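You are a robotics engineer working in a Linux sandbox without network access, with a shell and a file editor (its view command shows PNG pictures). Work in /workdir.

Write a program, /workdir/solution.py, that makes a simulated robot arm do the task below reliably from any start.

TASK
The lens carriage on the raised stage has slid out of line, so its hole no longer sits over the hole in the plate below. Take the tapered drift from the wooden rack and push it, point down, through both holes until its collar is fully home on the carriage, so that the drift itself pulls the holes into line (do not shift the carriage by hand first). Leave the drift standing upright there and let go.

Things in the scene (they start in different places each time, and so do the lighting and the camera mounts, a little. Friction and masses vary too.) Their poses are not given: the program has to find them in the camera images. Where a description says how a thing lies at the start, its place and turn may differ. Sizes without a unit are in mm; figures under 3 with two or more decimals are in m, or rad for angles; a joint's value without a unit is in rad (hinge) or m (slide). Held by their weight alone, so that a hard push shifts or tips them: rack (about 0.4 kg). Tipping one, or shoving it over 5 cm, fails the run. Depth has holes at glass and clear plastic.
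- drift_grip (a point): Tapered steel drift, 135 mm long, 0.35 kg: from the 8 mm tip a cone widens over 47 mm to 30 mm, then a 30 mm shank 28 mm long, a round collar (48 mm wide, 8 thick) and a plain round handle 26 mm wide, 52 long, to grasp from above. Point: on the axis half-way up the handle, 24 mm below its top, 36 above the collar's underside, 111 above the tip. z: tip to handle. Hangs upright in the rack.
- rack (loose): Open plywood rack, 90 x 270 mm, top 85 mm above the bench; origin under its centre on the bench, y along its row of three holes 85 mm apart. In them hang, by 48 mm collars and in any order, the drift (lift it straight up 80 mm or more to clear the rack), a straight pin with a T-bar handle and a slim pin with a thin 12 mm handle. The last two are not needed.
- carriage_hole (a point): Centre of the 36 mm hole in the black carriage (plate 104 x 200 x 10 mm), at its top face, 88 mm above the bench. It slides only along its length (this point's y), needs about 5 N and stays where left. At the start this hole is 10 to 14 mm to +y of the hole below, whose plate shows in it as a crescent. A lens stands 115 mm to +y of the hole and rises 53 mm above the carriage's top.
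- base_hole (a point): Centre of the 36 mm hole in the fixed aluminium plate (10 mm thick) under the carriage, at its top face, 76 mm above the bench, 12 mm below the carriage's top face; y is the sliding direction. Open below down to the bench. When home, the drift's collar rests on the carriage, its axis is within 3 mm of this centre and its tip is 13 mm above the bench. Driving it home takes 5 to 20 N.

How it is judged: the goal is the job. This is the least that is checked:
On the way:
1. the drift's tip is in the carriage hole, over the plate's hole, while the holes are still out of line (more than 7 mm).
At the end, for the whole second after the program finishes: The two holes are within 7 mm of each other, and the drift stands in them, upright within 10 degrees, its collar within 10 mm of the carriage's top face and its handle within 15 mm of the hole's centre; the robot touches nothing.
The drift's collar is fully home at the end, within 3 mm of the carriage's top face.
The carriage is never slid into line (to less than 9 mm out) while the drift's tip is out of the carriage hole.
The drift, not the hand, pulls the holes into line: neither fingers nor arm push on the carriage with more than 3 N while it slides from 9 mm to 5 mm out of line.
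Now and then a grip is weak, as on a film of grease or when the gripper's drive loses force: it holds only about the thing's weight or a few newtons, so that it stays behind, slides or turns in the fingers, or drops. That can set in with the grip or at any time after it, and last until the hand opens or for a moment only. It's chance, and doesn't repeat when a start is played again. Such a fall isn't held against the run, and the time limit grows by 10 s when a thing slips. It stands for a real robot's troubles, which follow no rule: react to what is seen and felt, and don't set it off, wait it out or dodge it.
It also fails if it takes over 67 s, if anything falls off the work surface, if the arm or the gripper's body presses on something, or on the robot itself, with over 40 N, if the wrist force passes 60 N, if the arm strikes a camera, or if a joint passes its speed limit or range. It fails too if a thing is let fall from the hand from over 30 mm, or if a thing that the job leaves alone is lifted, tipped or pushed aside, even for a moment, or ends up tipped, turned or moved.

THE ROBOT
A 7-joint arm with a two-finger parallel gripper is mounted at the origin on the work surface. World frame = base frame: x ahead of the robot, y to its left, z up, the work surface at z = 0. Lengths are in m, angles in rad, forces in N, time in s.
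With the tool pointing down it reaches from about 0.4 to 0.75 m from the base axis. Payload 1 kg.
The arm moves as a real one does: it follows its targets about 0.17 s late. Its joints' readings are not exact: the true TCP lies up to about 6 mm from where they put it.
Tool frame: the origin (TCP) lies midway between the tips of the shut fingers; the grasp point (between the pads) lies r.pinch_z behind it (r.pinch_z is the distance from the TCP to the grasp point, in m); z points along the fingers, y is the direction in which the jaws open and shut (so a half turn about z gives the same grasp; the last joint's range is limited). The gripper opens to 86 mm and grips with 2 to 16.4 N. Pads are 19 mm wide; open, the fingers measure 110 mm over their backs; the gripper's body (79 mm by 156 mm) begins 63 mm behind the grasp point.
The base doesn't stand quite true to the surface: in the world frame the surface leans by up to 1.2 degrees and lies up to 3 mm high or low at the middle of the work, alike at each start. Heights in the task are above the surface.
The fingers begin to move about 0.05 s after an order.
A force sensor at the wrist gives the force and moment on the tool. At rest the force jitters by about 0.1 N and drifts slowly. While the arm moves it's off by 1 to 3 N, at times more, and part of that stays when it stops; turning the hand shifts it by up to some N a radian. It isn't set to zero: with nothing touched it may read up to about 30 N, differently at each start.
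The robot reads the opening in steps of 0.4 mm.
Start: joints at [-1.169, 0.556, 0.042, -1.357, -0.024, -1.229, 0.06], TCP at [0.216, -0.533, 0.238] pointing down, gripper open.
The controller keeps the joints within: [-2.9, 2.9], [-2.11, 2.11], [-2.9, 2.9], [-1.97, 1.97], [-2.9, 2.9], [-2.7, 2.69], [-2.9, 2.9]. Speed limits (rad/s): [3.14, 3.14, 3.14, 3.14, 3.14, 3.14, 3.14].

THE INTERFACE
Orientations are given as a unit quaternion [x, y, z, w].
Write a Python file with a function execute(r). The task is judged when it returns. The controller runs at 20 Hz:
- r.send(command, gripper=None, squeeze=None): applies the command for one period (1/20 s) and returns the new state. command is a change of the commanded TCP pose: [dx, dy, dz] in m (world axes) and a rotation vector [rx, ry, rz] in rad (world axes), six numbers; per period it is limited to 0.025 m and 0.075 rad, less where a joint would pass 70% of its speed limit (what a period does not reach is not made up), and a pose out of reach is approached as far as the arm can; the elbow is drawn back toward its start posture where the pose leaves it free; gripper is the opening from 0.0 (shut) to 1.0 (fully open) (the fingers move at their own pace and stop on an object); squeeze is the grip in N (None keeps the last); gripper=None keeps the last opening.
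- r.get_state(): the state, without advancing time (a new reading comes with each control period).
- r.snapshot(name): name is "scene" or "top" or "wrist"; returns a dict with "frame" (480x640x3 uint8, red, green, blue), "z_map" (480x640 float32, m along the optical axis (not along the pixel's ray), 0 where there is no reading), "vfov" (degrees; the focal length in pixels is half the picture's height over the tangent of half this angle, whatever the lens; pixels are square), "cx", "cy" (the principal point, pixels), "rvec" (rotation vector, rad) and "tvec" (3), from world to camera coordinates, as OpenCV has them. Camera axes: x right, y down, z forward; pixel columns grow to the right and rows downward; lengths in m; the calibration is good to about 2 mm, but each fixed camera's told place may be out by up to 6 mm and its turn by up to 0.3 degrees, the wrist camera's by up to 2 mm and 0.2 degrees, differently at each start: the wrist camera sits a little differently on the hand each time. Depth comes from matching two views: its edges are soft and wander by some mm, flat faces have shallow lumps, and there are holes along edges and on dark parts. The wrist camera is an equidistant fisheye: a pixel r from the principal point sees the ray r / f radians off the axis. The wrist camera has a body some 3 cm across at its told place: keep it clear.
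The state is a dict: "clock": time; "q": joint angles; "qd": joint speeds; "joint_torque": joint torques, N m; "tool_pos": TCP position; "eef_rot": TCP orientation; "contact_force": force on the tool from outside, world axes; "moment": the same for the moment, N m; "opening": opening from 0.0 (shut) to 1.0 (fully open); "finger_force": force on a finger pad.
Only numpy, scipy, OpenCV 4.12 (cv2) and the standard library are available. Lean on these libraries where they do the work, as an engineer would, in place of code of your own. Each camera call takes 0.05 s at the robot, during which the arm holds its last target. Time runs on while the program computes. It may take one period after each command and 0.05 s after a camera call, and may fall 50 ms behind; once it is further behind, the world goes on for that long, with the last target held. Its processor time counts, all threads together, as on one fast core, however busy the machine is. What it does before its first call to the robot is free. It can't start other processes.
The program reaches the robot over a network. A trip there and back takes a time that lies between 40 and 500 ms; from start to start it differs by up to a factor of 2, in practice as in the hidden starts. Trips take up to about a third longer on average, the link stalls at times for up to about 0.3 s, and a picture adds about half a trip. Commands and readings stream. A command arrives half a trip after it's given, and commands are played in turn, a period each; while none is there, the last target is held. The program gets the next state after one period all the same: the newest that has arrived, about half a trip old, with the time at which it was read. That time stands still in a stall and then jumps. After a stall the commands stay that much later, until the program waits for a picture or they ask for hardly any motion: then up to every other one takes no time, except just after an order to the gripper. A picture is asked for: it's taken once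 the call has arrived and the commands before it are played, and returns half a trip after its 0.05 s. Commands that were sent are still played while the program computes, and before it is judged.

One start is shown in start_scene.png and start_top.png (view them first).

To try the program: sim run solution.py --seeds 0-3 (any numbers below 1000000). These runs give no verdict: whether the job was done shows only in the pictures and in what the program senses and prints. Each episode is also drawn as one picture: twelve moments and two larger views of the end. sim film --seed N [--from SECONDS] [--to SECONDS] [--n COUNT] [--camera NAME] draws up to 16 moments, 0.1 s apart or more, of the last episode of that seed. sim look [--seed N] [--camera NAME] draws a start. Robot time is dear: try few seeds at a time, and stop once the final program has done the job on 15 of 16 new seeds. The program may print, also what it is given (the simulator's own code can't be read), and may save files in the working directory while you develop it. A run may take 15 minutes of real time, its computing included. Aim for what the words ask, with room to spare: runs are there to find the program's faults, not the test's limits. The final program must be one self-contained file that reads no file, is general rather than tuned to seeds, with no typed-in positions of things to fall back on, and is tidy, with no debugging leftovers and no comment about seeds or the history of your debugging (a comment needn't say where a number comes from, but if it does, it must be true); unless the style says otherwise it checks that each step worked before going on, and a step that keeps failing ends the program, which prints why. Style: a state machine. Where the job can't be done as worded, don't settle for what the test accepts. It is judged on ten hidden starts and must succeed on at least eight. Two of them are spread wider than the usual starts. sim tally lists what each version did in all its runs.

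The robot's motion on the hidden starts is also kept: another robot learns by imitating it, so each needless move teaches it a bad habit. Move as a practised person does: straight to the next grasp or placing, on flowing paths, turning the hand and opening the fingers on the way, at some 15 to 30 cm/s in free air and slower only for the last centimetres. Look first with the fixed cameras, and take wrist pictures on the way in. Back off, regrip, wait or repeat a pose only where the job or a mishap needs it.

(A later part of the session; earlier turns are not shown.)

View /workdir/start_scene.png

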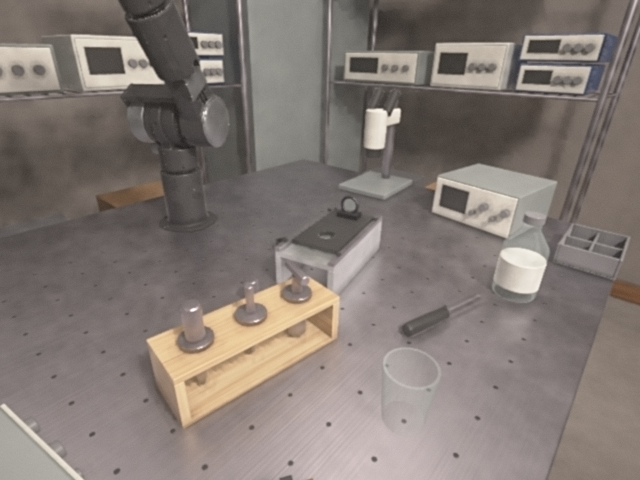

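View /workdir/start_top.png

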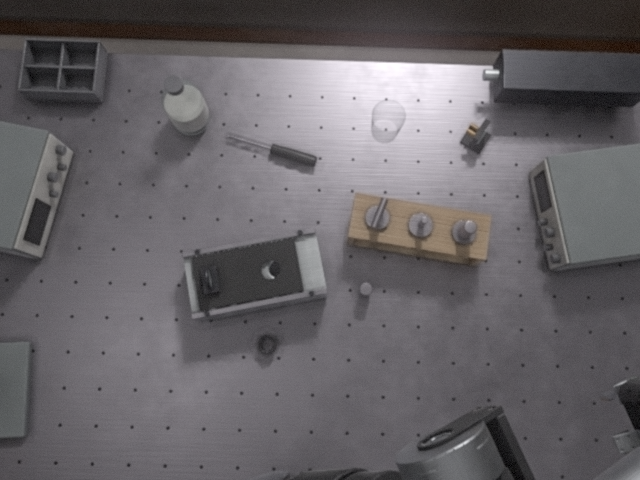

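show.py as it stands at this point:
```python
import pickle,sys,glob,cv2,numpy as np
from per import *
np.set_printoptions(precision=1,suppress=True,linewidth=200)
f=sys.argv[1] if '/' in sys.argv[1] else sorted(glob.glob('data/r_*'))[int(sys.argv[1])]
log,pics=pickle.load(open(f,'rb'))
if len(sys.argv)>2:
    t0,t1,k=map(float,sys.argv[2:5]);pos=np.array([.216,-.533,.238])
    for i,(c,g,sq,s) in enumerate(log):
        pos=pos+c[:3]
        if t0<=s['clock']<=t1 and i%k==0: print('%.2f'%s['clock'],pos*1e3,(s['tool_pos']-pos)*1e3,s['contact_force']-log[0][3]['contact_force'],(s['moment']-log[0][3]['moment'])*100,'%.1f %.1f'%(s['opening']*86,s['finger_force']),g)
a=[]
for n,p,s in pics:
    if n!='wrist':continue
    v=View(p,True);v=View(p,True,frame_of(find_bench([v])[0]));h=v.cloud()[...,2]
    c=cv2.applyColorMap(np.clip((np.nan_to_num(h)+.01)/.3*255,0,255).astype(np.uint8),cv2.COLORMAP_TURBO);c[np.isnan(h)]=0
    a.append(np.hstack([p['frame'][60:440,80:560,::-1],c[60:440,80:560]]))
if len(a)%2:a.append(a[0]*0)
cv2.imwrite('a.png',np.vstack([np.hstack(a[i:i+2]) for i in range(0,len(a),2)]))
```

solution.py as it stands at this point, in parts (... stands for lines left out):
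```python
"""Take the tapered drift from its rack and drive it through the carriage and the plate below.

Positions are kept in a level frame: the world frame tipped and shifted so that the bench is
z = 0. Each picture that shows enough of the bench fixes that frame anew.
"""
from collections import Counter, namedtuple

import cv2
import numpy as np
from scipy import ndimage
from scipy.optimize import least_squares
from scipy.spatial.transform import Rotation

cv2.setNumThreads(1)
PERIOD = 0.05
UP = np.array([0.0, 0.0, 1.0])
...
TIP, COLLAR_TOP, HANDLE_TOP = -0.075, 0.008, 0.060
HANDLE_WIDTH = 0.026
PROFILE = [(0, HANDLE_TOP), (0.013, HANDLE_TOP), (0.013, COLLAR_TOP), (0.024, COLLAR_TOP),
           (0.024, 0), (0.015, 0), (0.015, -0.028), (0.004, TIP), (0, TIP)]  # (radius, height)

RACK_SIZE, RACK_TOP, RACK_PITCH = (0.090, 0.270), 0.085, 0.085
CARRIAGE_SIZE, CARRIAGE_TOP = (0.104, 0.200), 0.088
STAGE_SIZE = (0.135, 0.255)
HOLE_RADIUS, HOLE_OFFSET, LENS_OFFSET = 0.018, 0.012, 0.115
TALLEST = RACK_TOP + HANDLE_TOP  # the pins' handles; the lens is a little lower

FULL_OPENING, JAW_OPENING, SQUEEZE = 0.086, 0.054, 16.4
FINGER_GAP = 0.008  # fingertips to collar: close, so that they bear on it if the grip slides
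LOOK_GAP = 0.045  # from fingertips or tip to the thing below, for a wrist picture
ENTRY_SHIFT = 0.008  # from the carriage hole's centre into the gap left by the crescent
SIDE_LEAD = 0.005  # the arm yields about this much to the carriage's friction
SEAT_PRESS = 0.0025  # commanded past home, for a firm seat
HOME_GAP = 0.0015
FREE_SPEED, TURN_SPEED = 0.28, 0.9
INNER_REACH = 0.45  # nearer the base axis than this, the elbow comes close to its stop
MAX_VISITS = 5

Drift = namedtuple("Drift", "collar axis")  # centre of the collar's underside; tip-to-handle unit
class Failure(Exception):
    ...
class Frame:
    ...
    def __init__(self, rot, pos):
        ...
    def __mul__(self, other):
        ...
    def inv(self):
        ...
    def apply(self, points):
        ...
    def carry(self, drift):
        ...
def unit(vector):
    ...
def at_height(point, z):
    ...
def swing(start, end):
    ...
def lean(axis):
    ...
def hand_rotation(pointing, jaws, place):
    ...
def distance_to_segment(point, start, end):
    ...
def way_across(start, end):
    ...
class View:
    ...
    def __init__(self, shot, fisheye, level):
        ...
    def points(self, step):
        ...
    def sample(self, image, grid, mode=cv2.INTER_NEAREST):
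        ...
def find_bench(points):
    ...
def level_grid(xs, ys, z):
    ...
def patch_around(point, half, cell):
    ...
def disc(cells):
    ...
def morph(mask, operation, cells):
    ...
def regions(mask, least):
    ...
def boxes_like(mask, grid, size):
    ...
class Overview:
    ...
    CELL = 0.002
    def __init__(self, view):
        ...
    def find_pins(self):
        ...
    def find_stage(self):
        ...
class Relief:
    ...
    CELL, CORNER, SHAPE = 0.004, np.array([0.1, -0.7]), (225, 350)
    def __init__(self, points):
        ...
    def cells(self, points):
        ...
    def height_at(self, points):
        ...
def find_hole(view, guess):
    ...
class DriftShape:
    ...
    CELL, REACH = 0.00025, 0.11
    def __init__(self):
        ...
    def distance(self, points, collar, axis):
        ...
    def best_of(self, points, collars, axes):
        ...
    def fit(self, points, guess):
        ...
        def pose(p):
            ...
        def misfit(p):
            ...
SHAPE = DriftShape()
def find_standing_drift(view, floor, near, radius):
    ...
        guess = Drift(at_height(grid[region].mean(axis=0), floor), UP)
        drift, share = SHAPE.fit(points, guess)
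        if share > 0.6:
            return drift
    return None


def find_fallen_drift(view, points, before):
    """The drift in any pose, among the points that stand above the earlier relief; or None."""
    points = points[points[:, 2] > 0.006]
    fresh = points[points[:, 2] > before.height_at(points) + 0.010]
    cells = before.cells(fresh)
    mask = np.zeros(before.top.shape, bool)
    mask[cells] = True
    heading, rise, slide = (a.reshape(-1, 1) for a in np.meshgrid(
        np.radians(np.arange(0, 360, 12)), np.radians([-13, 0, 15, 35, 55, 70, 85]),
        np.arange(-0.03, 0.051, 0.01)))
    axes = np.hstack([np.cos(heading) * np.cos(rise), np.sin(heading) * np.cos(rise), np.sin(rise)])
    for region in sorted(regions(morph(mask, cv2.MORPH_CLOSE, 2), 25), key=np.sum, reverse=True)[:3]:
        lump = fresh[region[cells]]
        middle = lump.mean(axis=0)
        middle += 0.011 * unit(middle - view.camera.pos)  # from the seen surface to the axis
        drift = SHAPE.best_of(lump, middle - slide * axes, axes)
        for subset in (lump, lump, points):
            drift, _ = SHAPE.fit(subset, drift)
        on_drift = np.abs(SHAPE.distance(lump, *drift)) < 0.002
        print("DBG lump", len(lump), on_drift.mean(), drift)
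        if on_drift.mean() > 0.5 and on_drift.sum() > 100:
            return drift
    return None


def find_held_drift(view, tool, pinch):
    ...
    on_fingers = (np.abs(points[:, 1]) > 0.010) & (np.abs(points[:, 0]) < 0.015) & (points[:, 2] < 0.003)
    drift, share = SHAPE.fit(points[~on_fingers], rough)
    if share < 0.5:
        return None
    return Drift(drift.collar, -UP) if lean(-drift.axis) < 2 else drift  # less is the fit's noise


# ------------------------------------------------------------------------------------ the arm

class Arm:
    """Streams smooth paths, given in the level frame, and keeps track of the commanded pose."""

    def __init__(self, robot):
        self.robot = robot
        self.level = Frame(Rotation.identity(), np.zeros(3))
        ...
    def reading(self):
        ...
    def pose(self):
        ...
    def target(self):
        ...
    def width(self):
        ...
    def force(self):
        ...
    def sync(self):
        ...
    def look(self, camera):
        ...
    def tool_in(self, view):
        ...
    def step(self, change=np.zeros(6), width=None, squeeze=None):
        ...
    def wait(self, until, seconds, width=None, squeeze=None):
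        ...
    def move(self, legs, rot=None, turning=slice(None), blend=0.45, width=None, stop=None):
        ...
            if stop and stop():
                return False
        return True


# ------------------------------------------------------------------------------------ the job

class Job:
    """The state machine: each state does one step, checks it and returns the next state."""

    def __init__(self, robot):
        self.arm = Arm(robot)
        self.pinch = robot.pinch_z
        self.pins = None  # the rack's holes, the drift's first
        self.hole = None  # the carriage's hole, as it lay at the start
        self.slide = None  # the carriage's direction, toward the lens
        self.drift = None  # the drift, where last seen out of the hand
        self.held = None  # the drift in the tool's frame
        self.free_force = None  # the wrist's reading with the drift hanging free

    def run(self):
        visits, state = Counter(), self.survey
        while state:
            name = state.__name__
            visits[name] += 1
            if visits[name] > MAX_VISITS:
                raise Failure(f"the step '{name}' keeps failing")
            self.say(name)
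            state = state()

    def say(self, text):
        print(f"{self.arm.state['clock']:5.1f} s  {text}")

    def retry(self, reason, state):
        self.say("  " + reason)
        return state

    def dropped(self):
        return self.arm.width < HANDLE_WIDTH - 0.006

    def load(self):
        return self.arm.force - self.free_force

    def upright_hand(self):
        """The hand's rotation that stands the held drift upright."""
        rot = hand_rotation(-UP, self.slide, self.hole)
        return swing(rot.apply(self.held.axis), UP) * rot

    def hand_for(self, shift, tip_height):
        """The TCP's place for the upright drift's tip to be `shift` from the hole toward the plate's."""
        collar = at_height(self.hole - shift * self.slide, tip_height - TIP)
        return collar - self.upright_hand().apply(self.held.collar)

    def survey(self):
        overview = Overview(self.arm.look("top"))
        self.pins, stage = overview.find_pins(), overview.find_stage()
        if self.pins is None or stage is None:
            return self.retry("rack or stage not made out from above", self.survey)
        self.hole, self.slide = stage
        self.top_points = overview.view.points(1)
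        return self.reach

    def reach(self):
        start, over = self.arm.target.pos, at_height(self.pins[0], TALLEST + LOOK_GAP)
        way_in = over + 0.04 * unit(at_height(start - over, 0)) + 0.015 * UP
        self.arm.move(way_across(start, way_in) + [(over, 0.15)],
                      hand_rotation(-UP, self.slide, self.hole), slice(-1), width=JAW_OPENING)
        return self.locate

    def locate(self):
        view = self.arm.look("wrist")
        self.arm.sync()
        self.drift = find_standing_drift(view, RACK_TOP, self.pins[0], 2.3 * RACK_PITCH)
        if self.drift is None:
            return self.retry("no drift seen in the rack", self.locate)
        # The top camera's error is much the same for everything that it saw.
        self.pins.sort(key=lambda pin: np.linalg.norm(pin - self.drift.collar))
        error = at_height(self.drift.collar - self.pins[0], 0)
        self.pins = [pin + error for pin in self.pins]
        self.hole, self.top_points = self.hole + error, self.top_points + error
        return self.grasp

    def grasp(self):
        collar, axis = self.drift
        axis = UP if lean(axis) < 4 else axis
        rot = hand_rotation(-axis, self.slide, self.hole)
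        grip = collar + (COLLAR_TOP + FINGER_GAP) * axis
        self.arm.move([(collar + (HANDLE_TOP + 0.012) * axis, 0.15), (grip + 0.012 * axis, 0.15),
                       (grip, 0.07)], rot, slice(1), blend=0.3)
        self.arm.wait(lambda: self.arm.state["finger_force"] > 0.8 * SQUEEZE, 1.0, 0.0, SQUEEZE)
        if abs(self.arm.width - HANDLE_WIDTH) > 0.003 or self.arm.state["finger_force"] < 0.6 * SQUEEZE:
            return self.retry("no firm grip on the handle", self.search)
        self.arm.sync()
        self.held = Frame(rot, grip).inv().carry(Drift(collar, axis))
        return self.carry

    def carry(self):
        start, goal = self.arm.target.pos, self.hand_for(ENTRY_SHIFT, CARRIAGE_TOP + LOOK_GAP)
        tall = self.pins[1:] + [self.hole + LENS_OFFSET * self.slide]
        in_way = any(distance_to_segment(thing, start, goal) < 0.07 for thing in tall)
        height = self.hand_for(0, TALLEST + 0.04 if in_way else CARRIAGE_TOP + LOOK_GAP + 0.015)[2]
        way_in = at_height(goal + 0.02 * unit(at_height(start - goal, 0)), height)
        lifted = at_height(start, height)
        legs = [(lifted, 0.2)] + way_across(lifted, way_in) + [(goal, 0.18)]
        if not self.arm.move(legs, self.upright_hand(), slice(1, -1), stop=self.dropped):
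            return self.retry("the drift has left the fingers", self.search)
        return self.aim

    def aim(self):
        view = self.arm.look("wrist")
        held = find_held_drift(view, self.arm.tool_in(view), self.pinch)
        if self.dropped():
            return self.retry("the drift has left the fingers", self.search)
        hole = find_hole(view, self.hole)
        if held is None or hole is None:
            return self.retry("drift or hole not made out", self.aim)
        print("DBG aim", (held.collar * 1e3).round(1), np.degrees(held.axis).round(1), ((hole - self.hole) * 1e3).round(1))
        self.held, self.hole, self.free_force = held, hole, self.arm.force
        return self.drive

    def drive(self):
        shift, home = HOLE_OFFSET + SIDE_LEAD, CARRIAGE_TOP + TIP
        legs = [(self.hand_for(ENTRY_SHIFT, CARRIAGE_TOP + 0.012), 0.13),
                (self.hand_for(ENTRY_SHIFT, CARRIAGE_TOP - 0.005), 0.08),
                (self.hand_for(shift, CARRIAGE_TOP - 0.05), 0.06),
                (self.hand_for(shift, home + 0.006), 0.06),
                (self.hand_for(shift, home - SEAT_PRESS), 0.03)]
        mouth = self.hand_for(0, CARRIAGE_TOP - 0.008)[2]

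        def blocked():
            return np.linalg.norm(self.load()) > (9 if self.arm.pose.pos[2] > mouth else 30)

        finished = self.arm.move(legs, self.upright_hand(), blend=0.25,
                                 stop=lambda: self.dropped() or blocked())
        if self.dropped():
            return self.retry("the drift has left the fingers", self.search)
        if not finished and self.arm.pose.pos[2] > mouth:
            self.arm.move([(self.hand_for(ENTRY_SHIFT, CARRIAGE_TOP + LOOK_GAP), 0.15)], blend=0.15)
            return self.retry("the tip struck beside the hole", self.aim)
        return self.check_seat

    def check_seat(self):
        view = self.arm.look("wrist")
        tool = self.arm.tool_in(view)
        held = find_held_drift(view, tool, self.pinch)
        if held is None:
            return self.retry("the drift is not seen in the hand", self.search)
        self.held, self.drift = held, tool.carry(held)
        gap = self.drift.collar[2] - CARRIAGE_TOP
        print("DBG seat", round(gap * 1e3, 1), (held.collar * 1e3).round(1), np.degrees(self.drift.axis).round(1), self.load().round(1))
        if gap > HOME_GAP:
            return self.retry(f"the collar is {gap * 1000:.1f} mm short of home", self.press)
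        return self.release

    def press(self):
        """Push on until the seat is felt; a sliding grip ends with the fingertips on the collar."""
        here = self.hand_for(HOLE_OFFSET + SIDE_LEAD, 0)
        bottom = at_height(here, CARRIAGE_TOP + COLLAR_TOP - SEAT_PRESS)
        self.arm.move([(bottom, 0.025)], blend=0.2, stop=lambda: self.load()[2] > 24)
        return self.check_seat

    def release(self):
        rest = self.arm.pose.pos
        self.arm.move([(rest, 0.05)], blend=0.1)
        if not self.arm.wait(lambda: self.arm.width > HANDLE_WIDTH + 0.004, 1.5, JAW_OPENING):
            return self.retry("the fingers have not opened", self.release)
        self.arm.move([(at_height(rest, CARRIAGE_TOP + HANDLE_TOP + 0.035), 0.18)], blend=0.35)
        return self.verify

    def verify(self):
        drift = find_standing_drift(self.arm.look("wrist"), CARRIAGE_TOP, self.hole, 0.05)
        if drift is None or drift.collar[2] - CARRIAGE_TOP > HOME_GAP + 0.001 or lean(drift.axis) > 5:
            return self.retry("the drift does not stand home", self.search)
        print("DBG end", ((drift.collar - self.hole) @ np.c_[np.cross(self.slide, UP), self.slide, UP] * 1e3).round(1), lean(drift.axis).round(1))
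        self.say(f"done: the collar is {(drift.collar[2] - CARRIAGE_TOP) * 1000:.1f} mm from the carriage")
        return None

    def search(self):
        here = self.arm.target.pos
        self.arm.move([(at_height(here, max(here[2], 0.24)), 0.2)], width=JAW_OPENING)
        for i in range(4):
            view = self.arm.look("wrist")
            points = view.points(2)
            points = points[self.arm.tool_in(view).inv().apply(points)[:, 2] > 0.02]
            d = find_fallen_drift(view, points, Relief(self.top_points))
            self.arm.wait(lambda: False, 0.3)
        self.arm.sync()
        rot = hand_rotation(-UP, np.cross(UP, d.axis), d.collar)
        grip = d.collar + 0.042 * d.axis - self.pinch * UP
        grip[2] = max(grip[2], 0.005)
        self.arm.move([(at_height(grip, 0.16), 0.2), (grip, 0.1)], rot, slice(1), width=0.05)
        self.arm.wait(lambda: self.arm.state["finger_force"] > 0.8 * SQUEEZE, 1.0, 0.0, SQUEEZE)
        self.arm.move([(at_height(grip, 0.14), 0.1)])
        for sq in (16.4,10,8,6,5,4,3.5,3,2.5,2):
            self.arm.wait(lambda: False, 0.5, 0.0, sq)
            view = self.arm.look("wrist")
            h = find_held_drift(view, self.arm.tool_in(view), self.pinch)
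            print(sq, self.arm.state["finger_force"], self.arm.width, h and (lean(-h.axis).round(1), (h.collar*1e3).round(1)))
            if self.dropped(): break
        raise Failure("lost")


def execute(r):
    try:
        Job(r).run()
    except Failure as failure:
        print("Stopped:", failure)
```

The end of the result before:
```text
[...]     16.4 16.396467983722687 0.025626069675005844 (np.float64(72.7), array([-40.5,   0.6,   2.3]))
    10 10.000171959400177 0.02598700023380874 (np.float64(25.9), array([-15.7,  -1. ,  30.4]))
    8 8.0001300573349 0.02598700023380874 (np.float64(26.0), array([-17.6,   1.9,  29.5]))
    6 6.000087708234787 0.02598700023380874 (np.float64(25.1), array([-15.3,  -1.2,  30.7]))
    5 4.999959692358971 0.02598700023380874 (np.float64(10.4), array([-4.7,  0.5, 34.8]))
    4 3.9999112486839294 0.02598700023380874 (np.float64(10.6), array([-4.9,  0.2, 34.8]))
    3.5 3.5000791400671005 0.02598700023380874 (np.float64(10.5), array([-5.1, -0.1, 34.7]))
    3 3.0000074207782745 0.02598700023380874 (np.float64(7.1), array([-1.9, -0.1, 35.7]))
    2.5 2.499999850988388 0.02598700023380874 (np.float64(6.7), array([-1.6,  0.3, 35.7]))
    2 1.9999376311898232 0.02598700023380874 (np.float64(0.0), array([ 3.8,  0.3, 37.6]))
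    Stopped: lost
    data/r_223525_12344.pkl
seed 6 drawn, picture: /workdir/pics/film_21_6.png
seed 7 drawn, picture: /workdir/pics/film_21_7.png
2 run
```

```bash
cd /workdir; python3 show.py data/r_223525_12344.pkl 7.5 9 1;
```

View /workdir/a.png

```text
7.54 [484.   76.6 276.6] [-19.   81.6  -0.6] [-1.6  0.3 -3. ] [ 3.5  1.1 -2.9] 25.6 16.4 None
7.59 [487.3  63.2 276.6] [-19.   81.6  -0.6] [-0.1  0.9 -2.9] [ 3.8 -1.  -2.7] 25.6 16.4 None
7.64 [490.6  49.7 276.6] [-18.9  81.7  -0.4] [ 0.7  0.7 -4.2] [ 5.6 -3.1 -3.2] 25.6 16.4 None
7.69 [493.9  36.3 276.7] [-19.3  81.6  -0.3] [ 0.1  2.1 -4.2] [ 5.2 -3.8 -3.1] 25.6 16.4 None
7.74 [497.3  22.8 276.7] [-20.2  81.4  -0.1] [ 0.4  0.6 -4.5] [ 3.4 -0.6 -3.2] 25.6 16.4 None
7.79 [500.6   9.3 276.7] [-21.2  81.2   0.1] [ 0.1  0.3 -4.2] [ 3.8 -0.7 -3.2] 25.6 16.4 None
7.84 [503.9  -4.1 276.7] [-21.8  81.1   0.8] [-0.2 -0.3 -4.2] [ 1.4  6.6 -3.6] 25.6 16.4 None
7.89 [507.2 -17.6 276.8] [-21.3  81.3   1.3] [-0.3  0.9 -3. ] [ 3.8 -1.1 -3.5] 25.6 16.4 0.4
7.94 [510.5 -31.  276.8] [-21.1  81.6   1.3] [-0.2  0.6 -3.5] [ 4.8 -3.4 -3.4] 25.6 16.4 None
7.99 [513.8 -44.5 276.8] [-21.3  81.7   1.2] [-1.  -0.3 -1.6] [ 3.2  1.7 -3.9] 25.6 16.4 None
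8.04 [517.1 -58.  276.9] [-21.3  81.7   1.2] [-0.6  0.7 -0.9] [ 4.4  1.2 -4.1] 26.3 0.0 None
8.09 [520.4 -71.4 276.9] [-20.4  81.7   2.1] [-0.5  0.6 -0.4] [ 4.6 -1.7 -3.3] 31.0 0.0 0.0
8.14 [523.7 -84.9 276.9] [-20.   81.6   2.8] [-1.   1.2  0.2] [ 3.9 -0.6 -3.7] 33.2 0.0 None
8.19 [527.1 -98.3 276.9] [-20.   81.7   2.7] [-0.8  0.8 -0.7] [ 3.3  1.1 -3.2] 33.9 0.0 None
8.24 [ 530.4 -111.8  277. ] [-20.   81.9   2.5] [-0.1 -0.2 -0.5] [ 3.7  0.6 -4. ] 33.6 0.0 None
8.29 [ 533.7 -125.3  277. ] [-20.   82.    2.5] [-0.  -0.6 -0.8] [ 3.7  0.6 -3.7] 28.2 0.0 None
8.34 [ 537.  -138.7  277. ] [-19.9  82.    2.5] [ 0.3  0.1 -1.7] [ 4.5 -0.8 -3.8] 20.2 0.0 None
8.39 [ 540.3 -152.2  277. ] [-19.8  82.    2.4] [-1.2  1.1 -1.8] [ 5.   1.6 -3.6] 11.5 0.0 None
8.44 [ 540.3 -152.2  277. ] [-16.6  68.3   2.5] [-0.5  1.6 -0.6] [ 5.2  0.5 -3.2] 4.3 0.0 0.627906976744186
8.49 [ 540.3 -152.2  277. ] [-13.5  54.3   2.5] [-0.4  1.1 -0.4] [ 3.8  0.2 -3.3] 1.4 0.0 None
8.54 [ 540.3 -152.2  277. ] [-10.5  40.1   2.6] [-1.8  1.3 -0.6] [ 4.2  0.9 -3.1] 0.4 0.0 None
8.59 [ 540.3 -152.2  277. ] [-7.5 26.   2.6] [0.  0.9 1. ] [-0.1 -1.9 -3. ] 1.1 0.0 None
8.64 [ 540.3 -152.2  277. ] [-5.6 13.9  2.1] [ 0.6 -0.9 -0.3] [-8.6 -3.8 -3.8] 6.5 0.0 None
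8.69 [ 540.3 -152.2  277. ] [-5.1  6.7  1.6] [-0.6 -1.5 -0.8] [-8.3  2.8 -3.1] 14.4 0.0 None
8.74 [ 540.3 -152.2  277. ] [-3.5  4.4  1.5] [-0.2 -0.6 -0.7] [-2.6  0.2 -3.7] 23.1 0.0 None
8.79 [ 540.3 -152.2  277. ] [-1.8  4.3  1.4] [-0.5  0.2 -0.2] [ 4.1 -0.8 -3. ] 32.1 0.0 None
8.84 [ 540.3 -152.2  277. ] [-1.   4.1  1.3] [-0.3  0.4 -0.5] [ 6.4 -0.5 -3.7] 41.5 0.0 None
```

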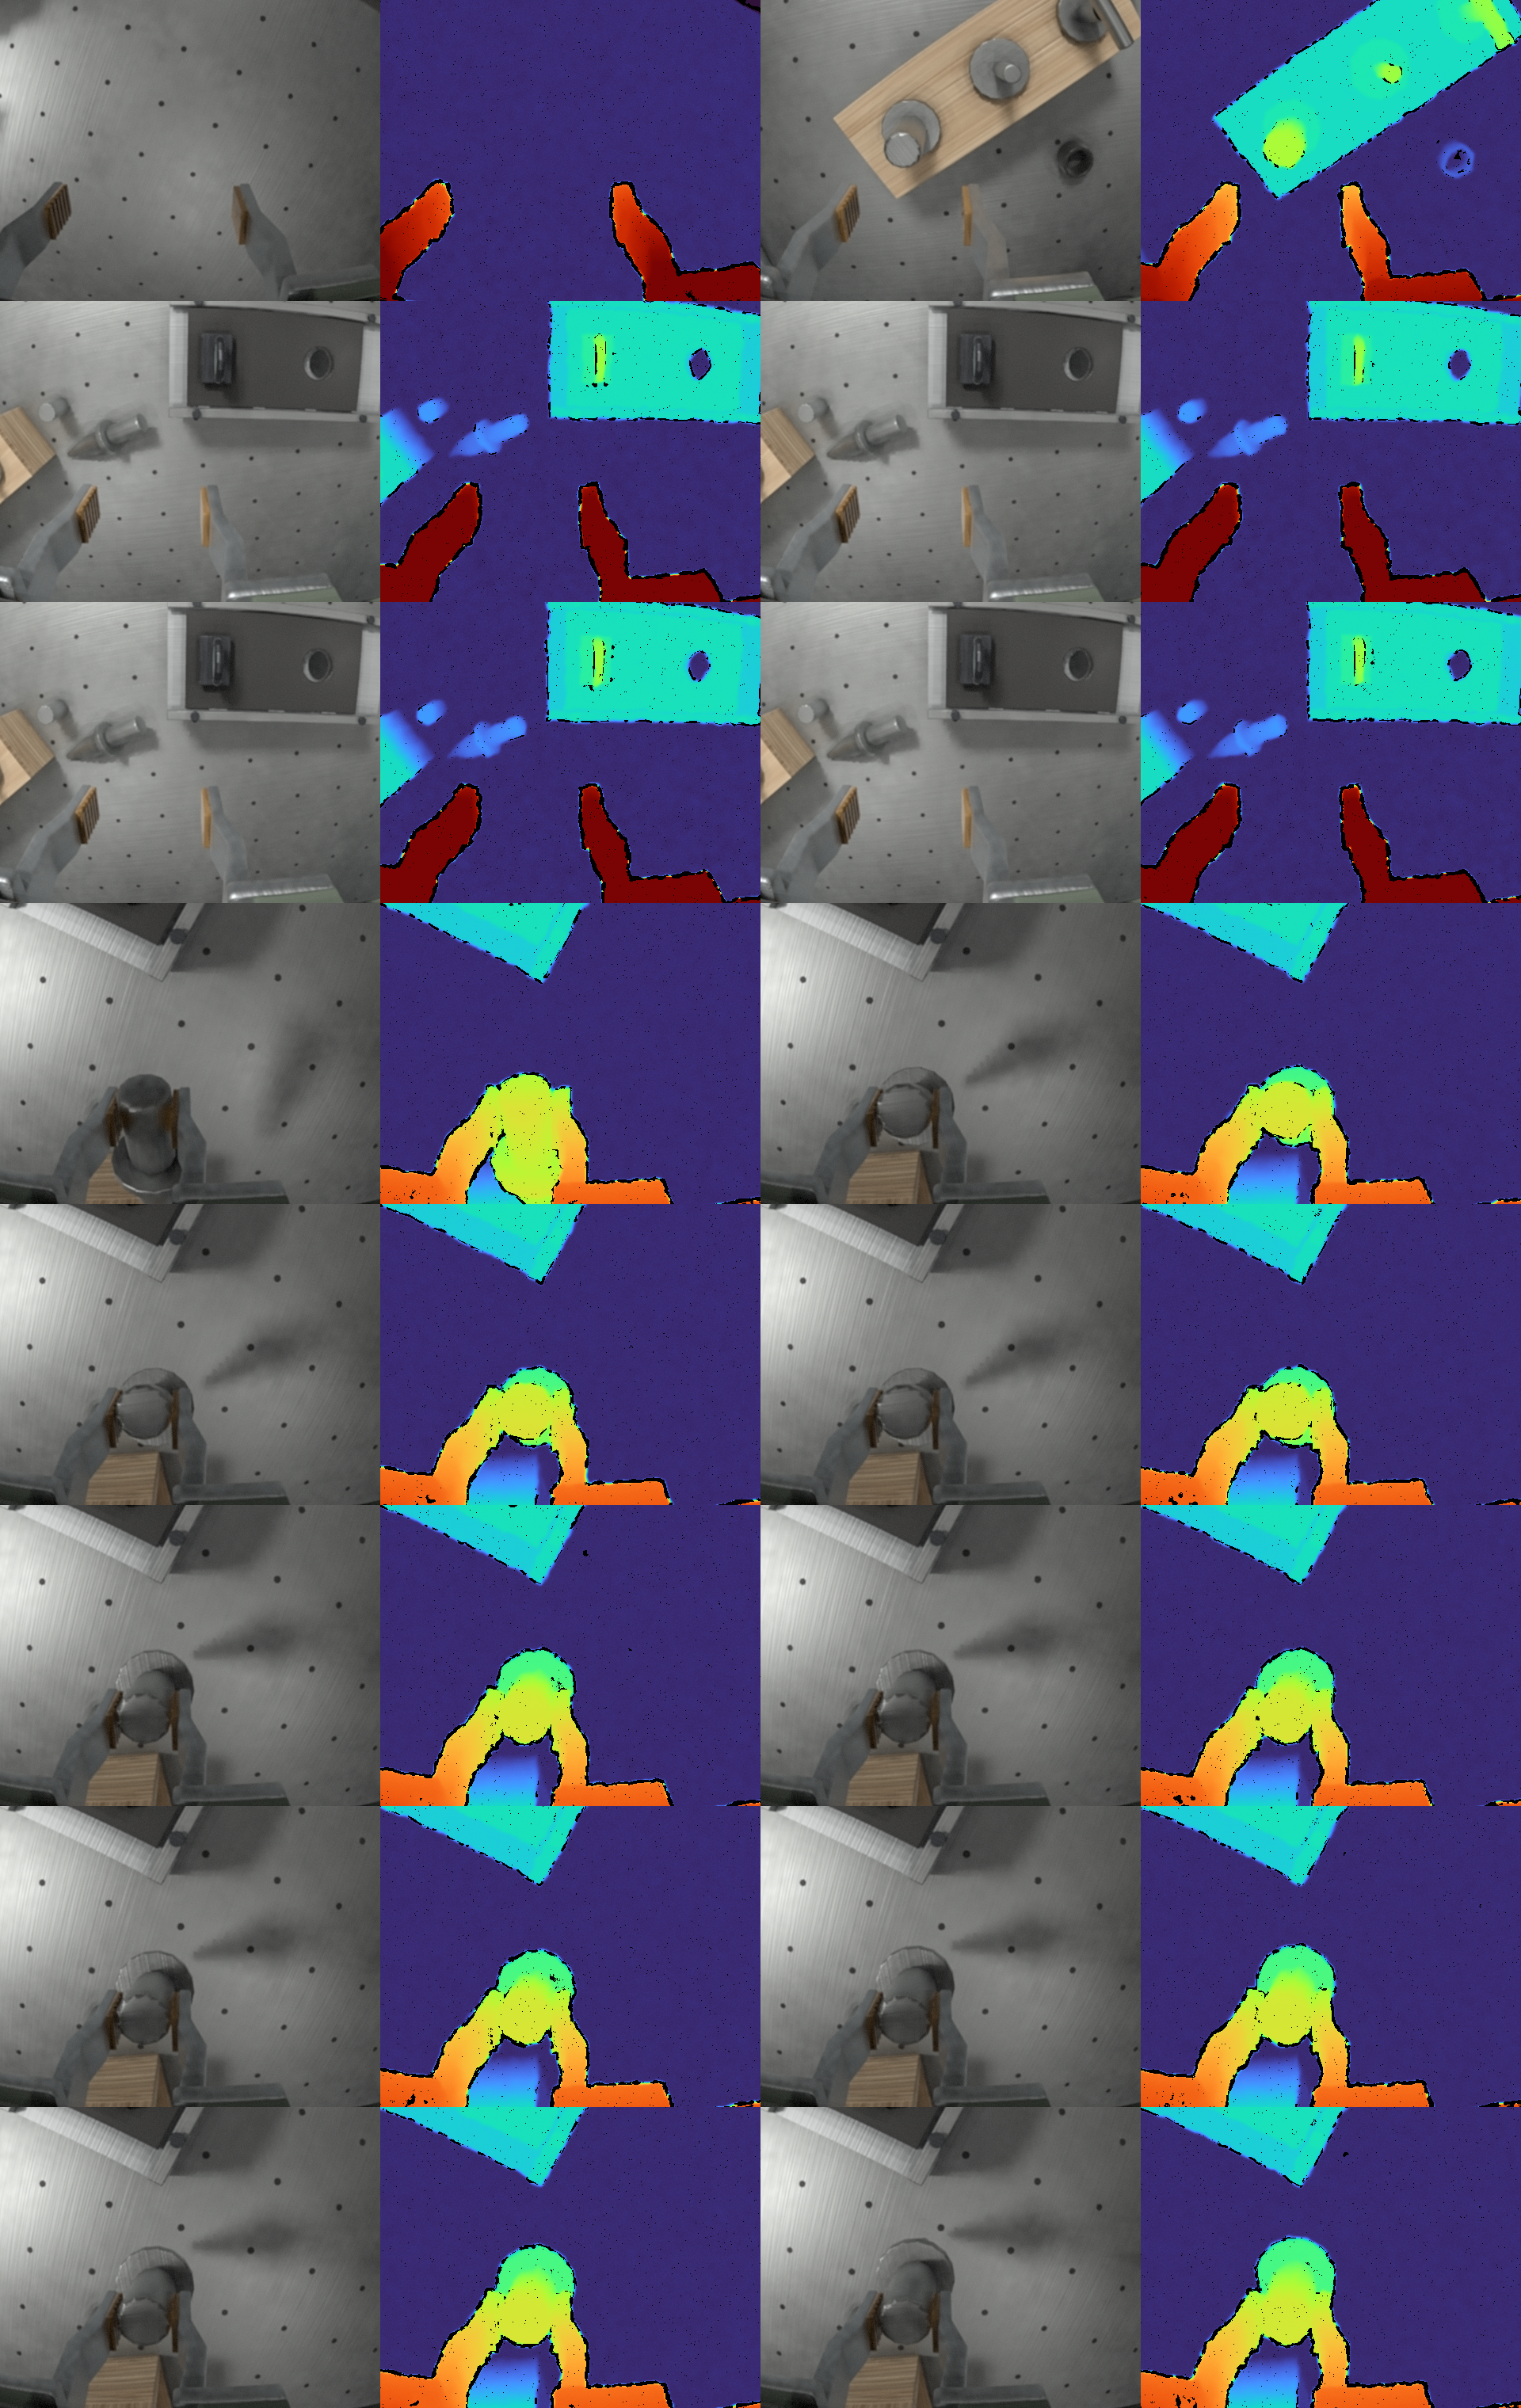

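```bash
cd /workdir; python3 - <<'E'
s=open('solution.py').read()
def rep(a,b):
    global s
    assert s.count(a)==1,a
    s=s.replace(a,b)
rep("from collections import Counter, namedtuple\n","from collections import Counter, namedtuple\nfrom itertools import product\n")
rep("ENTRY_SHIFT = 0.008  # from the carriage hole's centre into the gap left by the crescent\n","")
rep("HOLE_RADIUS, HOLE_OFFSET, LENS_OFFSET = 0.018, 0.012, 0.115\n","PLATE_TOP = 0.076\nHOLE_RADIUS, HOLE_OFFSET, LENS_OFFSET = 0.018, 0.012, 0.115\n")
rep("FINGER_GAP = 0.008","SWING_SQUEEZES = (5.0, 4.0, 3.0)  # hold the drift's weight, but let it swing between the pads\nFINGER_GAP = 0.008")
rep('''        print("DBG lump", len(lump), on_drift.mean(), drift)\n''','')
rep('''def find_fallen_drift(view, points, before):
    """The drift in any pose, among the points that stand above the earlier relief; or None."""
    points = points[points[:, 2] > 0.006]
''','''def find_fallen_drift(view, points, before):
    """The drift in any pose, among the points that stand above the earlier relief; or None."""
''')
rep('''# ------------------------------------------------------------------------------------ the arm
''','''def hand_is_clear(tool, width, obstacles):
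    """Whether the fingers, body and camera can come in to this pose along the fingers."""
    x, y, z = tool.inv().apply(obstacles).T
    margin = 0.003
    backs = width / 2 + 0.012 + 0.3 * np.maximum(-z - 0.03, 0)
    fingers = (np.abs(x) < 0.010 + margin) & (np.abs(y) < backs + margin) & (z < margin)
    body = (np.abs(x) < 0.040 + margin) & (np.abs(y) < 0.078 + margin) & (z < -0.074 + margin)
    camera = (np.hypot(x - 0.079, y - 0.019) < 0.03) & (z < -0.12)
    return np.count_nonzero(fingers | body | camera) < 4


def plan_pick_up(drift, obstacles, pinch):
    """The least tilted clear grasp across the handle of a fallen drift: (pose, width) or None."""
    obstacles = obstacles[(np.linalg.norm((obstacles - drift.collar)[:, :2], axis=1) < 0.22)
                          & (SHAPE.distance(obstacles, *drift) > 0.007)]
    across = unit(np.cross(UP, drift.axis))
    tilts = sorted(product(np.radians([0, 15, -15, 30, -30]), repeat=2), key=np.linalg.norm)
    for (pitch, roll), height, width in product(tilts, (0.040, 0.032, 0.047), (0.050, 0.036)):
        tilt = Rotation.from_rotvec(roll * drift.axis) * Rotation.from_rotvec(pitch * across)
        pointing = tilt.apply(-UP)
        tcp = drift.collar + height * drift.axis + pinch * pointing
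        lowest = tcp[2] - 0.010 * abs(np.sin(pitch)) - (width / 2 + 0.012) * abs(np.sin(roll))
        back_off = max(0.003 - lowest, 0) / -pointing[2]
        tool = Frame(hand_rotation(pointing, tilt.apply(across), tcp), tcp - back_off * pointing)
        if back_off < 0.007 and hand_is_clear(tool, width, obstacles):
            return tool, width
    return None


# ------------------------------------------------------------------------------------ the arm
''')
a=s.index("class Job:");b=s.index("def execute")
s=s[:a]+'''class Job:
    """The state machine: each state does one step, checks it and returns the next state.

    survey > reach > locate > grasp > carry > aim > drive > check_seat > release > verify
    A collar short of home leads to press. A drift that leaves the hand leads to back_off and
    search, and from there to grasp (if it stands) or to pick_up and hang (if it lies).
    """

    def __init__(self, robot):
        self.arm = Arm(robot)
        self.pinch = robot.pinch_z
        self.scenery = None  # the points seen from above at the start
        self.pins = None  # the rack's holes, the drift's first
        self.hole = None  # the carriage's hole, where last seen
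        self.slide = None  # the carriage's direction, toward the lens
        self.plate_hole = None  # known once the stage has been seen from close by
        self.drift = None  # the drift, where last seen
        self.held = None  # the drift in the tool's frame
        self.sliding = False  # whether it slid in the fingers during the last push
        self.free_force = None  # the wrist's reading before a push
        self.pick = None  # the planned grasp on a fallen drift
        self.lookouts = []  # places still to search from

    def run(self):
        visits, state = Counter(), self.survey
        while state:
            name = state.__name__
            visits[name] += 1
            if visits[name] > MAX_VISITS:
                raise Failure(f"the step '{name}' keeps failing")
            self.say(name)
            state = state()

    def say(self, text):
        print(f"{self.arm.state['clock']:5.1f} s  {text}")

    def divert(self, reason, state):
        self.say("  " + reason)
        return state

    def dropped(self):
        return self.arm.width < HANDLE_WIDTH - 0.006

    def load(self):
        return self.arm.force - self.free_force

    def close(self):
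        """Shut the fingers; True if they hold the handle firmly."""
        arm = self.arm
        self.free_force = arm.force
        arm.wait(lambda: arm.state["finger_force"] > 0.8 * SQUEEZE, 1.0, 0.0, SQUEEZE)
        return abs(arm.width - HANDLE_WIDTH) < 0.003 and arm.state["finger_force"] > 0.6 * SQUEEZE

    def open(self):
        if not self.arm.wait(lambda: self.arm.width > HANDLE_WIDTH + 0.004, 2.0, JAW_OPENING):
            raise Failure("the fingers do not open")

    def see_held(self, view):
        """Update the drift's place in the hand from a wrist picture; False if it isn't seen."""
        tool = self.arm.tool_in(view)
        held = None if self.dropped() else find_held_drift(view, tool, self.pinch)
        if held is not None:
            self.held, self.drift = held, tool.carry(held)
        return held is not None

    def upright_hand(self):
        """The hand's rotation that stands the held drift upright, jaws along the slide."""
        rot = hand_rotation(-UP, self.slide, self.hole)
        return swing(rot.apply(self.held.axis), UP) * rot

    def hand_for(self, place, tip_height):
        """The TCP's position that puts the upright drift's tip over `place` at this height."""
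        return at_height(place, tip_height - TIP) - self.upright_hand().apply(self.held.collar)

    def entry(self):
        """A point in the gap that the two holes leave open."""
        plate_hole = self.hole - HOLE_OFFSET * self.slide if self.plate_hole is None else self.plate_hole
        return plate_hole + (self.hole - plate_hole) / 3

    def seat(self):
        return self.plate_hole - SIDE_LEAD * self.slide

    def ease_off(self):
        """Take the commanded pose back to where the hand is, and a little along a side load."""
        give = np.clip(self.load()[:2] / 3000, -0.003, 0.003)
        self.arm.move([(self.arm.pose.pos + np.r_[give, 0], 0.08)], blend=0.1)

    # The usual run

    def survey(self):
        overview = Overview(self.arm.look("top"))
        self.pins, stage = overview.find_pins(), overview.find_stage()
        if self.pins is None or stage is None:
            return self.divert("rack or stage not made out from above", self.survey)
        self.hole, self.slide = stage
        self.scenery = overview.view.points(1)
        return self.reach

    def reach(self):
        start, over = self.arm.target.pos, at_height(self.pins[0], TALLEST + LOOK_GAP)
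        way_in = over + 0.04 * unit(at_height(start - over, 0)) + 0.015 * UP
        self.arm.move(way_across(start, way_in) + [(over, 0.15)],
                      hand_rotation(-UP, self.slide, self.hole), slice(-1), width=JAW_OPENING)
        return self.locate

    def locate(self):
        view = self.arm.look("wrist")
        self.arm.sync()
        self.drift = find_standing_drift(view, RACK_TOP, self.pins[0], 2.3 * RACK_PITCH)
        if self.drift is None:
            return self.divert("no drift seen in the rack", self.locate)
        # The top camera's error is much the same for everything that it saw.
        self.pins.sort(key=lambda pin: np.linalg.norm(pin - self.drift.collar))
        error = at_height(self.drift.collar - self.pins[0], 0)
        self.pins = [pin + error for pin in self.pins]
        self.hole, self.scenery = self.hole + error, self.scenery + error
        return self.grasp

    def grasp(self):
        """Take the standing drift by its handle, from above."""
        collar, axis = self.drift.collar, UP if lean(self.drift.axis) < 3 else self.drift.axis
        rot = hand_rotation(-axis, self.slide, self.hole)
        grip = collar + (COLLAR_TOP + FINGER_GAP) * axis
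        above = collar + (HANDLE_TOP + 0.012) * axis
        legs = [(above, 0.15), (grip + 0.012 * axis, 0.15), (grip, 0.07)]
        if np.linalg.norm((above - self.arm.target.pos)[:2]) > 0.04:
            legs.insert(0, (above + 0.03 * axis, 0.2))
        self.arm.move(legs, rot, slice(1), blend=0.3)
        if not self.close():
            return self.divert("no firm grip on the handle", self.back_off)
        self.arm.sync()
        self.held, self.sliding = Frame(rot, grip).inv().carry(Drift(collar, axis)), False
        return self.press if in_hole(self.drift, self.hole) else self.carry

    def carry(self):
        start, goal = self.arm.target.pos, self.hand_for(self.entry(), CARRIAGE_TOP + LOOK_GAP)
        tall = self.pins[1:] + [self.hole + LENS_OFFSET * self.slide]
        in_way = any(distance_to_segment(thing, start, goal) < 0.08 for thing in tall)
        clearance = TALLEST + 0.035 if in_way else CARRIAGE_TOP + LOOK_GAP + 0.02
        lifted = at_height(start, max(start[2], self.hand_for(self.hole, clearance)[2]))
        way_in = at_height(goal + 0.02 * unit(at_height(start - goal, 0)), lifted[2])
        legs = [(lifted, 0.19)] + way_across(lifted, way_in) + [(goal, 0.18)]
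        if not self.arm.move(legs, self.upright_hand(), slice(1, -1), blend=0.5, stop=self.dropped):
            return self.divert("the drift has left the fingers", self.back_off)
        return self.aim

    def aim(self):
        view = self.arm.look("wrist")
        if not self.see_held(view):
            if self.dropped():
                return self.divert("the drift has left the fingers", self.back_off)
            return self.divert("the drift is not made out in the hand", self.aim)
        hole = find_hole(view, self.hole)
        if hole is None:
            rot = self.upright_hand()
            aside = self.hand_for(self.hole, CARRIAGE_TOP + LOOK_GAP) - rot.apply([0.02, 0, 0.01])
            self.arm.move([(aside, 0.15)], rot, blend=0.3)
            return self.divert("the hole is not made out", self.aim)
        print("DBG aim", (self.held.collar * 1e3).round(1), np.degrees(self.held.axis).round(1), ((hole - self.hole) * 1e3).round(1))
        self.hole, self.free_force = hole, self.arm.force
        if self.plate_hole is None:
            self.plate_hole = hole - HOLE_OFFSET * self.slide
        return self.drive

    def drive(self):
        """Tip through the gap, then down the plate hole's axis: the cone draws the carriage in."""
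        home = CARRIAGE_TOP + TIP
        legs = [(self.hand_for(self.entry(), CARRIAGE_TOP + 0.012), 0.13),
                (self.hand_for(self.entry(), CARRIAGE_TOP - 0.005), 0.08),
                (self.hand_for(self.seat(), CARRIAGE_TOP - 0.05), 0.06),
                (self.hand_for(self.seat(), home + 0.006), 0.06),
                (self.hand_for(self.seat(), home - SEAT_PRESS), 0.03)]
        through = self.hand_for(self.hole, PLATE_TOP - 0.005)[2]
        return self.push(legs, lambda: 10 if self.arm.pose.pos[2] > through else 28)

    def push(self, legs, limit):
        def stop():
            return self.dropped() or self.load()[2] > limit() or np.linalg.norm(self.load()[:2]) > 20

        if not self.arm.move(legs, self.upright_hand(), slice(1), blend=0.25, stop=stop):
            if self.dropped():
                return self.divert("the drift has left the fingers", self.back_off)
            self.ease_off()
        return self.check_seat

    def check_seat(self):
        before = self.held
        if not self.see_held(self.arm.look("wrist")):
            return self.divert("the drift is not seen in the hand", self.back_off)
        self.sliding = np.linalg.norm(self.held.collar - before.collar) > 0.002
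        gap = self.drift.collar[2] - CARRIAGE_TOP
        print("DBG seat", round(gap * 1e3, 1), (self.held.collar * 1e3).round(1), np.degrees(self.drift.axis).round(1), self.load().round(1))
        if not in_hole(self.drift, self.hole):
            self.arm.move([(self.arm.target.pos + 0.025 * UP, 0.1),
                           (self.hand_for(self.entry(), CARRIAGE_TOP + LOOK_GAP), 0.15)],
                          self.upright_hand(), slice(1, 2), blend=0.25)
            return self.divert("the tip has not gone through", self.aim)
        if gap > HOME_GAP:
            return self.divert(f"the collar is {gap * 1000:.1f} mm short of home", self.press)
        return self.release

    def release(self):
        self.ease_off()
        self.open()
        self.arm.move([(at_height(self.arm.target.pos, CARRIAGE_TOP + HANDLE_TOP + 0.035), 0.18)],
                      blend=0.35)
        return self.verify

    def verify(self):
        drift = find_standing_drift(self.arm.look("wrist"), CARRIAGE_TOP, self.hole, 0.06)
        if drift is None or not is_home(drift, self.hole):
            return self.divert("the drift does not stand home", self.back_off)
        print("DBG end", ((drift.collar - self.hole) @ np.c_[np.cross(self.slide, UP), self.slide, UP] * 1e3).round(1), lean(drift.axis).round(1))
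        self.say(f"done: collar {(drift.collar[2] - CARRIAGE_TOP) * 1000:+.1f} mm from the carriage, "
                 f"leaning {lean(drift.axis):.1f} degrees")
        return None

    # After a mishap

    def press(self):
        """Straighten the drift in the holes and push on; if it slides, until the fingertips bear."""
        collar, axis = self.drift
        if self.plate_hole is None:
            # Wedged by the carriage, the drift lies against the plate hole's far side.
            height = (PLATE_TOP - collar[2]) / axis[2]
            radius = np.interp(height, [TIP, PROFILE[-3][1]], [PROFILE[-2][0], PROFILE[-3][0]])
            self.plate_hole = collar + height * axis - (HOLE_RADIUS - radius) * self.slide
        home = self.hand_for(self.seat(), CARRIAGE_TOP + TIP)
        bottom = min(home[2], CARRIAGE_TOP + COLLAR_TOP + 0.001) if self.sliding else home[2]
        tip_height = collar[2] + TIP
        legs = [(self.hand_for(self.plate_hole, tip_height - 0.001), 0.04),
                (at_height(home, min(home[2] + 0.006, self.hand_for(home, tip_height)[2] - 0.002)), 0.05),
                (at_height(home, bottom - SEAT_PRESS), 0.02)]
        return self.push(legs, lambda: 24)

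    def back_off(self):
        """Open the hand and draw it back to where the wrist camera has a view."""
        self.open()
        hand = self.arm.target
        clear = hand.apply(-np.clip(TALLEST + LOOK_GAP - hand.pos[2], 0, 0.08) * UP)
        here = at_height(clear, max(clear[2], TALLEST + LOOK_GAP))
        self.arm.move([(clear, 0.15), (here, 0.2)], swing(hand.rot.apply(UP), -UP) * hand.rot,
                      slice(1, 2), blend=0.3)
        self.lookouts = [at_height(place, 0.33) for place in (here, self.pins[0], self.hole)]
        return self.search

    def search(self):
        seen = self.find_at_rest()
        while seen is None and self.lookouts:
            self.arm.move(way_across(self.arm.target.pos, self.lookouts.pop(0)))
            seen = self.find_at_rest()
        if seen is None:
            raise Failure("the drift is nowhere to be seen")
        self.arm.sync()
        self.drift, points = seen
        print("DBG found", self.drift, lean(self.drift.axis))
        if is_home(self.drift, self.hole):
            self.say("done: the drift has slid home")
            return None
        if lean(self.drift.axis) < 30:
            return self.grasp
        self.pick = plan_pick_up(self.drift, points, self.pinch)
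        if self.pick is None:
            raise Failure("the drift lies where the hand cannot take it without striking something")
        return self.pick_up

    def find_at_rest(self):
        """(drift, points around it) once the drift is seen standing or lying still; else None."""
        relief, last = Relief(self.scenery), None
        for _ in range(12):
            view = self.arm.look("wrist")
            points = view.points(2)
            below_hand = self.arm.tool_in(view).inv().apply(points)[:, 2] > 0.01
            points = points[below_hand & (points[:, 2] > 0.006)]
            drift = (find_standing_drift(view, RACK_TOP, self.pins[0], 0.04)
                     or find_standing_drift(view, CARRIAGE_TOP, self.hole, 0.05))
            if drift:
                return drift, points
            drift = find_fallen_drift(view, points, relief)
            if drift is None and last is None:
                return None
            if drift and last and np.linalg.norm(drift.collar - last.collar) < 0.002:
                return drift, np.vstack([points, self.scenery[self.scenery[:, 2] > 0.07]])
            last = drift
        return None

    def pick_up(self):
        tool, width = self.pick
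        before = tool.apply(-0.07 * UP)
        above = at_height(before, max(before[2], TALLEST + 0.03))
        self.arm.move([(above, 0.2), (before, 0.18), (tool.apply(-0.015 * UP), 0.12), (tool.pos, 0.06)],
                      tool.rot, slice(1), blend=0.3, width=width)
        if not self.close():
            return self.divert("no firm grip on the fallen drift", self.back_off)
        return self.hang

    def hang(self):
        """Lift with a light grip, so that the drift swings down between the pads."""
        hand = self.arm.target
        tip = self.drift.collar + TIP * self.drift.axis
        top = at_height(hand.pos, max(hand.pos[2] + 0.11, tip[2] + 0.125))
        self.arm.step(squeeze=SWING_SQUEEZES[0])
        self.arm.move([(hand.apply(-0.05 * UP), 0.1), (top, 0.1)],
                      swing(hand.rot.apply(UP), -UP) * hand.rot, slice(1, 2), stop=self.dropped)
        for squeeze in SWING_SQUEEZES:
            self.arm.wait(self.dropped, 0.3, squeeze=squeeze)
            seen = self.see_held(self.arm.look("wrist"))
            print("DBG hang", seen, lean(self.drift.axis), self.held.collar)
            if self.dropped():
                return self.divert("the drift has left the fingers", self.back_off)
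            if seen and lean(self.drift.axis) < 15:
                break
        if not seen or lean(self.drift.axis) > 35:
            raise Failure("the drift does not hang upright in the fingers")
        self.arm.step(squeeze=SQUEEZE)
        return self.carry


'''+s[b:]
rep('''def hand_is_clear(''','''def in_hole(drift, hole):
    """Whether the tip is down through the plate, under the carriage's hole."""
    tip = drift.collar + TIP * drift.axis
    return tip[2] < PLATE_TOP - 0.005 and np.linalg.norm((drift.collar - hole)[:2]) < 0.045


def is_home(drift, hole):
    return in_hole(drift, hole) and drift.collar[2] - CARRIAGE_TOP < HOME_GAP + 0.0005 and lean(drift.axis) < 4


def hand_is_clear(''')
open('solution.py','w').write(s)
E
cat > hook.py <<'E'

import sys as _sys
def _job():
    f=_sys._getframe();names=[];j=None
    while f:
        if isinstance(f.f_locals.get('self'),Job): j=f.f_locals['self'];names.append(f.f_code.co_name)
        f=f.f_back
    return j,names
def _hook(s,c,g,sq):
    d=s.__dict__;j,names=_job()
    if j is None or not s.log: return c,g,sq
    st=s.log[-1][3];n=len(s.log)
    if 'inj' not in d and MODE[0] in names:
        d.setdefault('n0',n)
        if MODE[1](j,st,n-d['n0']): d['inj']=n;print('INJECT',st['clock']);return c,MODE[2],sq
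    if d.get('inj')==n-MODE[3] and 'back_off' not in names: return c,0.,sq
    return c,g,sq
def _frac(j,st):
    a,b=j.pins[0][:2],j.hole[:2];return (st['tool_pos'][:2]-a)@(b-a)/((b-a)@(b-a))
E
mk(){ (cat solution.py hook.py; echo "MODE=$2"; cat wrap.py) > dev_$1.py; }
mk mid "('carry',lambda j,st,k:_frac(j,st)>.3,.4,3)"
mk stay "('carry',lambda j,st,k:k==0,.36,12)"
mk inhole "('drive',lambda j,st,k:k==8,.4,3)"
sim run dev_mid.py --seeds 7-8; sim run dev_stay.py --seeds 11;  sim run dev_inhole.py --seeds 12-13
```

```text
seed 7: ran (11.32 s, 0.26 s of it while the program computed)
  peaks (forces smoothed over 0.04 s; joint_speed as a share of its limit): {'wrist_N': 5.61, 'joint_speed': 0.21}
  printed:
      0.0 s  survey
      0.4 s  reach
      4.1 s  locate
      4.4 s  grasp
      5.7 s  carry
    INJECT 7.8083
      8.3 s    the drift has left the fingers
      8.3 s  back_off
      9.0 s  search
    DBG found Drift(collar=array([ 0.50974635, -0.06209316,  0.02187355]), axis=array([ 0.29178017, -0.92027329,  0.26069407])) 74.88875015551234
    Stopped: the drift lies where the hand cannot take it without striking something
    data/r_223657_14344.pkl
seed 8: ran (20.65 s, 0.11 s of it while the program computed)
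  peaks (forces smoothed over 0.04 s; joint_speed as a share of its limit): {'wrist_N': 11.26, 'joint_speed': 0.18}
  printed:
      0.0 s  survey
      0.4 s  reach
      2.8 s  locate
      3.0 s  grasp
      4.4 s  carry
    INJECT 6.2083
      6.7 s    the drift has left the fingers
      6.7 s  back_off
      7.4 s  search
    DBG found Drift(collar=array([ 0.59402234, -0.12220102,  0.0217084 ]), axis=array([0.95994517, 0.09400045, 0.26394921])) 74.69547600589358
      8.2 s  pick_up
     11.1 s  hang
    DBG hang True 6.01094342941809 [-0.00138943 -0.00027268  0.03348999]
     13.4 s  carry
     15.4 s  aim
    DBG aim [-1.5 -0.1 33.5] [  6.3   0.  -56.9] [-0.9  4.7  0. ]
     15.7 s  drive
     17.7 s  check_seat
    DBG seat -0.1 [-1.4 -0.  33.6] [-0.1 -0.2 57.3] [-6.2  4.2 10. ]
     18.0 s  release
     19.0 s  verify
    DBG end [ -0.4 -11.6  -0.4] 0.3
     19.3 s  done: collar -0.4 mm from the carriage, leaning 0.3 degrees
    data/r_223672_14345.pkl
seed 7 drawn, picture: /workdir/pics/film_23_7.png
seed 8 drawn, picture: /workdir/pics/film_23_8.png
2 run
seed 11: ran (16.45 s, 0.24 s of it while the program computed)
  peaks (forces smoothed over 0.04 s; joint_speed as a share of its limit): {'wrist_N': 12.4, 'joint_speed': 0.2}
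  printed:
      0.0 s  survey
      0.5 s  reach
      2.9 s  locate
      3.2 s  grasp
      4.6 s  carry
    INJECT 4.6417
      5.5 s    the drift has left the fingers
      5.5 s  back_off
      6.2 s  search
    DBG found Drift(collar=array([ 0.43378644, -0.09310062,  0.08519054]), axis=array([-1.09383478e-02, -9.56031566e-04,  9.99939717e-01])) 0.6291230386148815
      6.5 s  grasp
      8.1 s  carry
     11.0 s  aim
    DBG aim [-1.3  1.  16.5] [ -0.   -0.  -57.3] [1.8 7.9 0. ]
     11.2 s  drive
     13.3 s  check_seat
    DBG seat 0.1 [-0.9  1.1 16.6] [-0.1 -0.3 57.3] [-1.9  5.3 13.3]
     13.6 s  release
     14.8 s  verify
    DBG end [ -0.5 -13.5   0.2] 0.5
     15.1 s  done: collar +0.2 mm from the carriage, leaning 0.5 degrees
    data/r_223697_16368.pkl
seed 11 drawn, picture: /workdir/pics/film_24_11.png
1 run
seed 12: ran (14.05 s, 0.23 s of it while the program computed)
  peaks (forces smoothed over 0.04 s; joint_speed as a share of its limit): {'wrist_N': 5.66, 'joint_speed': 0.2}
  printed:
      0.0 s  survey
      0.5 s  reach
      4.5 s  locate
      4.8 s  grasp
      6.2 s  carry
     10.3 s  aim
    DBG aim [ 0.3  0.5 15.1] [ -0.   -0.  -57.3] [-2.4 -7.3  0. ]
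     10.5 s  drive
    INJECT 11.0167
     11.5 s    the drift has left the fingers
     11.5 s  back_off
     12.4 s  search
    DBG found Drift(collar=array([ 0.47484538, -0.35359072,  0.08818423]), axis=array([-0.00186158, -0.00808486,  0.99996558])) 0.47535464738064226
     12.7 s  done: the drift has slid home
    data/r_223717_17594.pkl
seed 13: ran (12.56 s, 0.33 s of it while the program computed)
  peaks (forces smoothed over 0.04 s; joint_speed as a share of its limit): {'wrist_N': 6.3, 'joint_speed': 0.17}
  printed:
      0.0 s  survey
      0.5 s  reach
      3.9 s  locate
      4.2 s  grasp
      5.6 s  carry
      8.5 s  aim
    DBG aim [-1.1  1.5 16. ] [ -0.   -0.  -57.3] [-1.8  1.6 -0. ]
      8.8 s  drive
    INJECT 9.35
      9.8 s    the drift has left the fingers
      9.8 s  back_off
     10.8 s  search
    DBG found Drift(collar=array([ 0.53183268, -0.24626374,  0.08760915]), axis=array([ 0.00861476, -0.00762899,  0.99993379])) 0.6593282092209215
     11.1 s  done: the drift has slid home
    data/r_223716_17593.pkl
seed 12 drawn, picture: /workdir/pics/film_26_12.png
seed 13 drawn, picture: /workdir/pics/film_26_13.png
2 run
```

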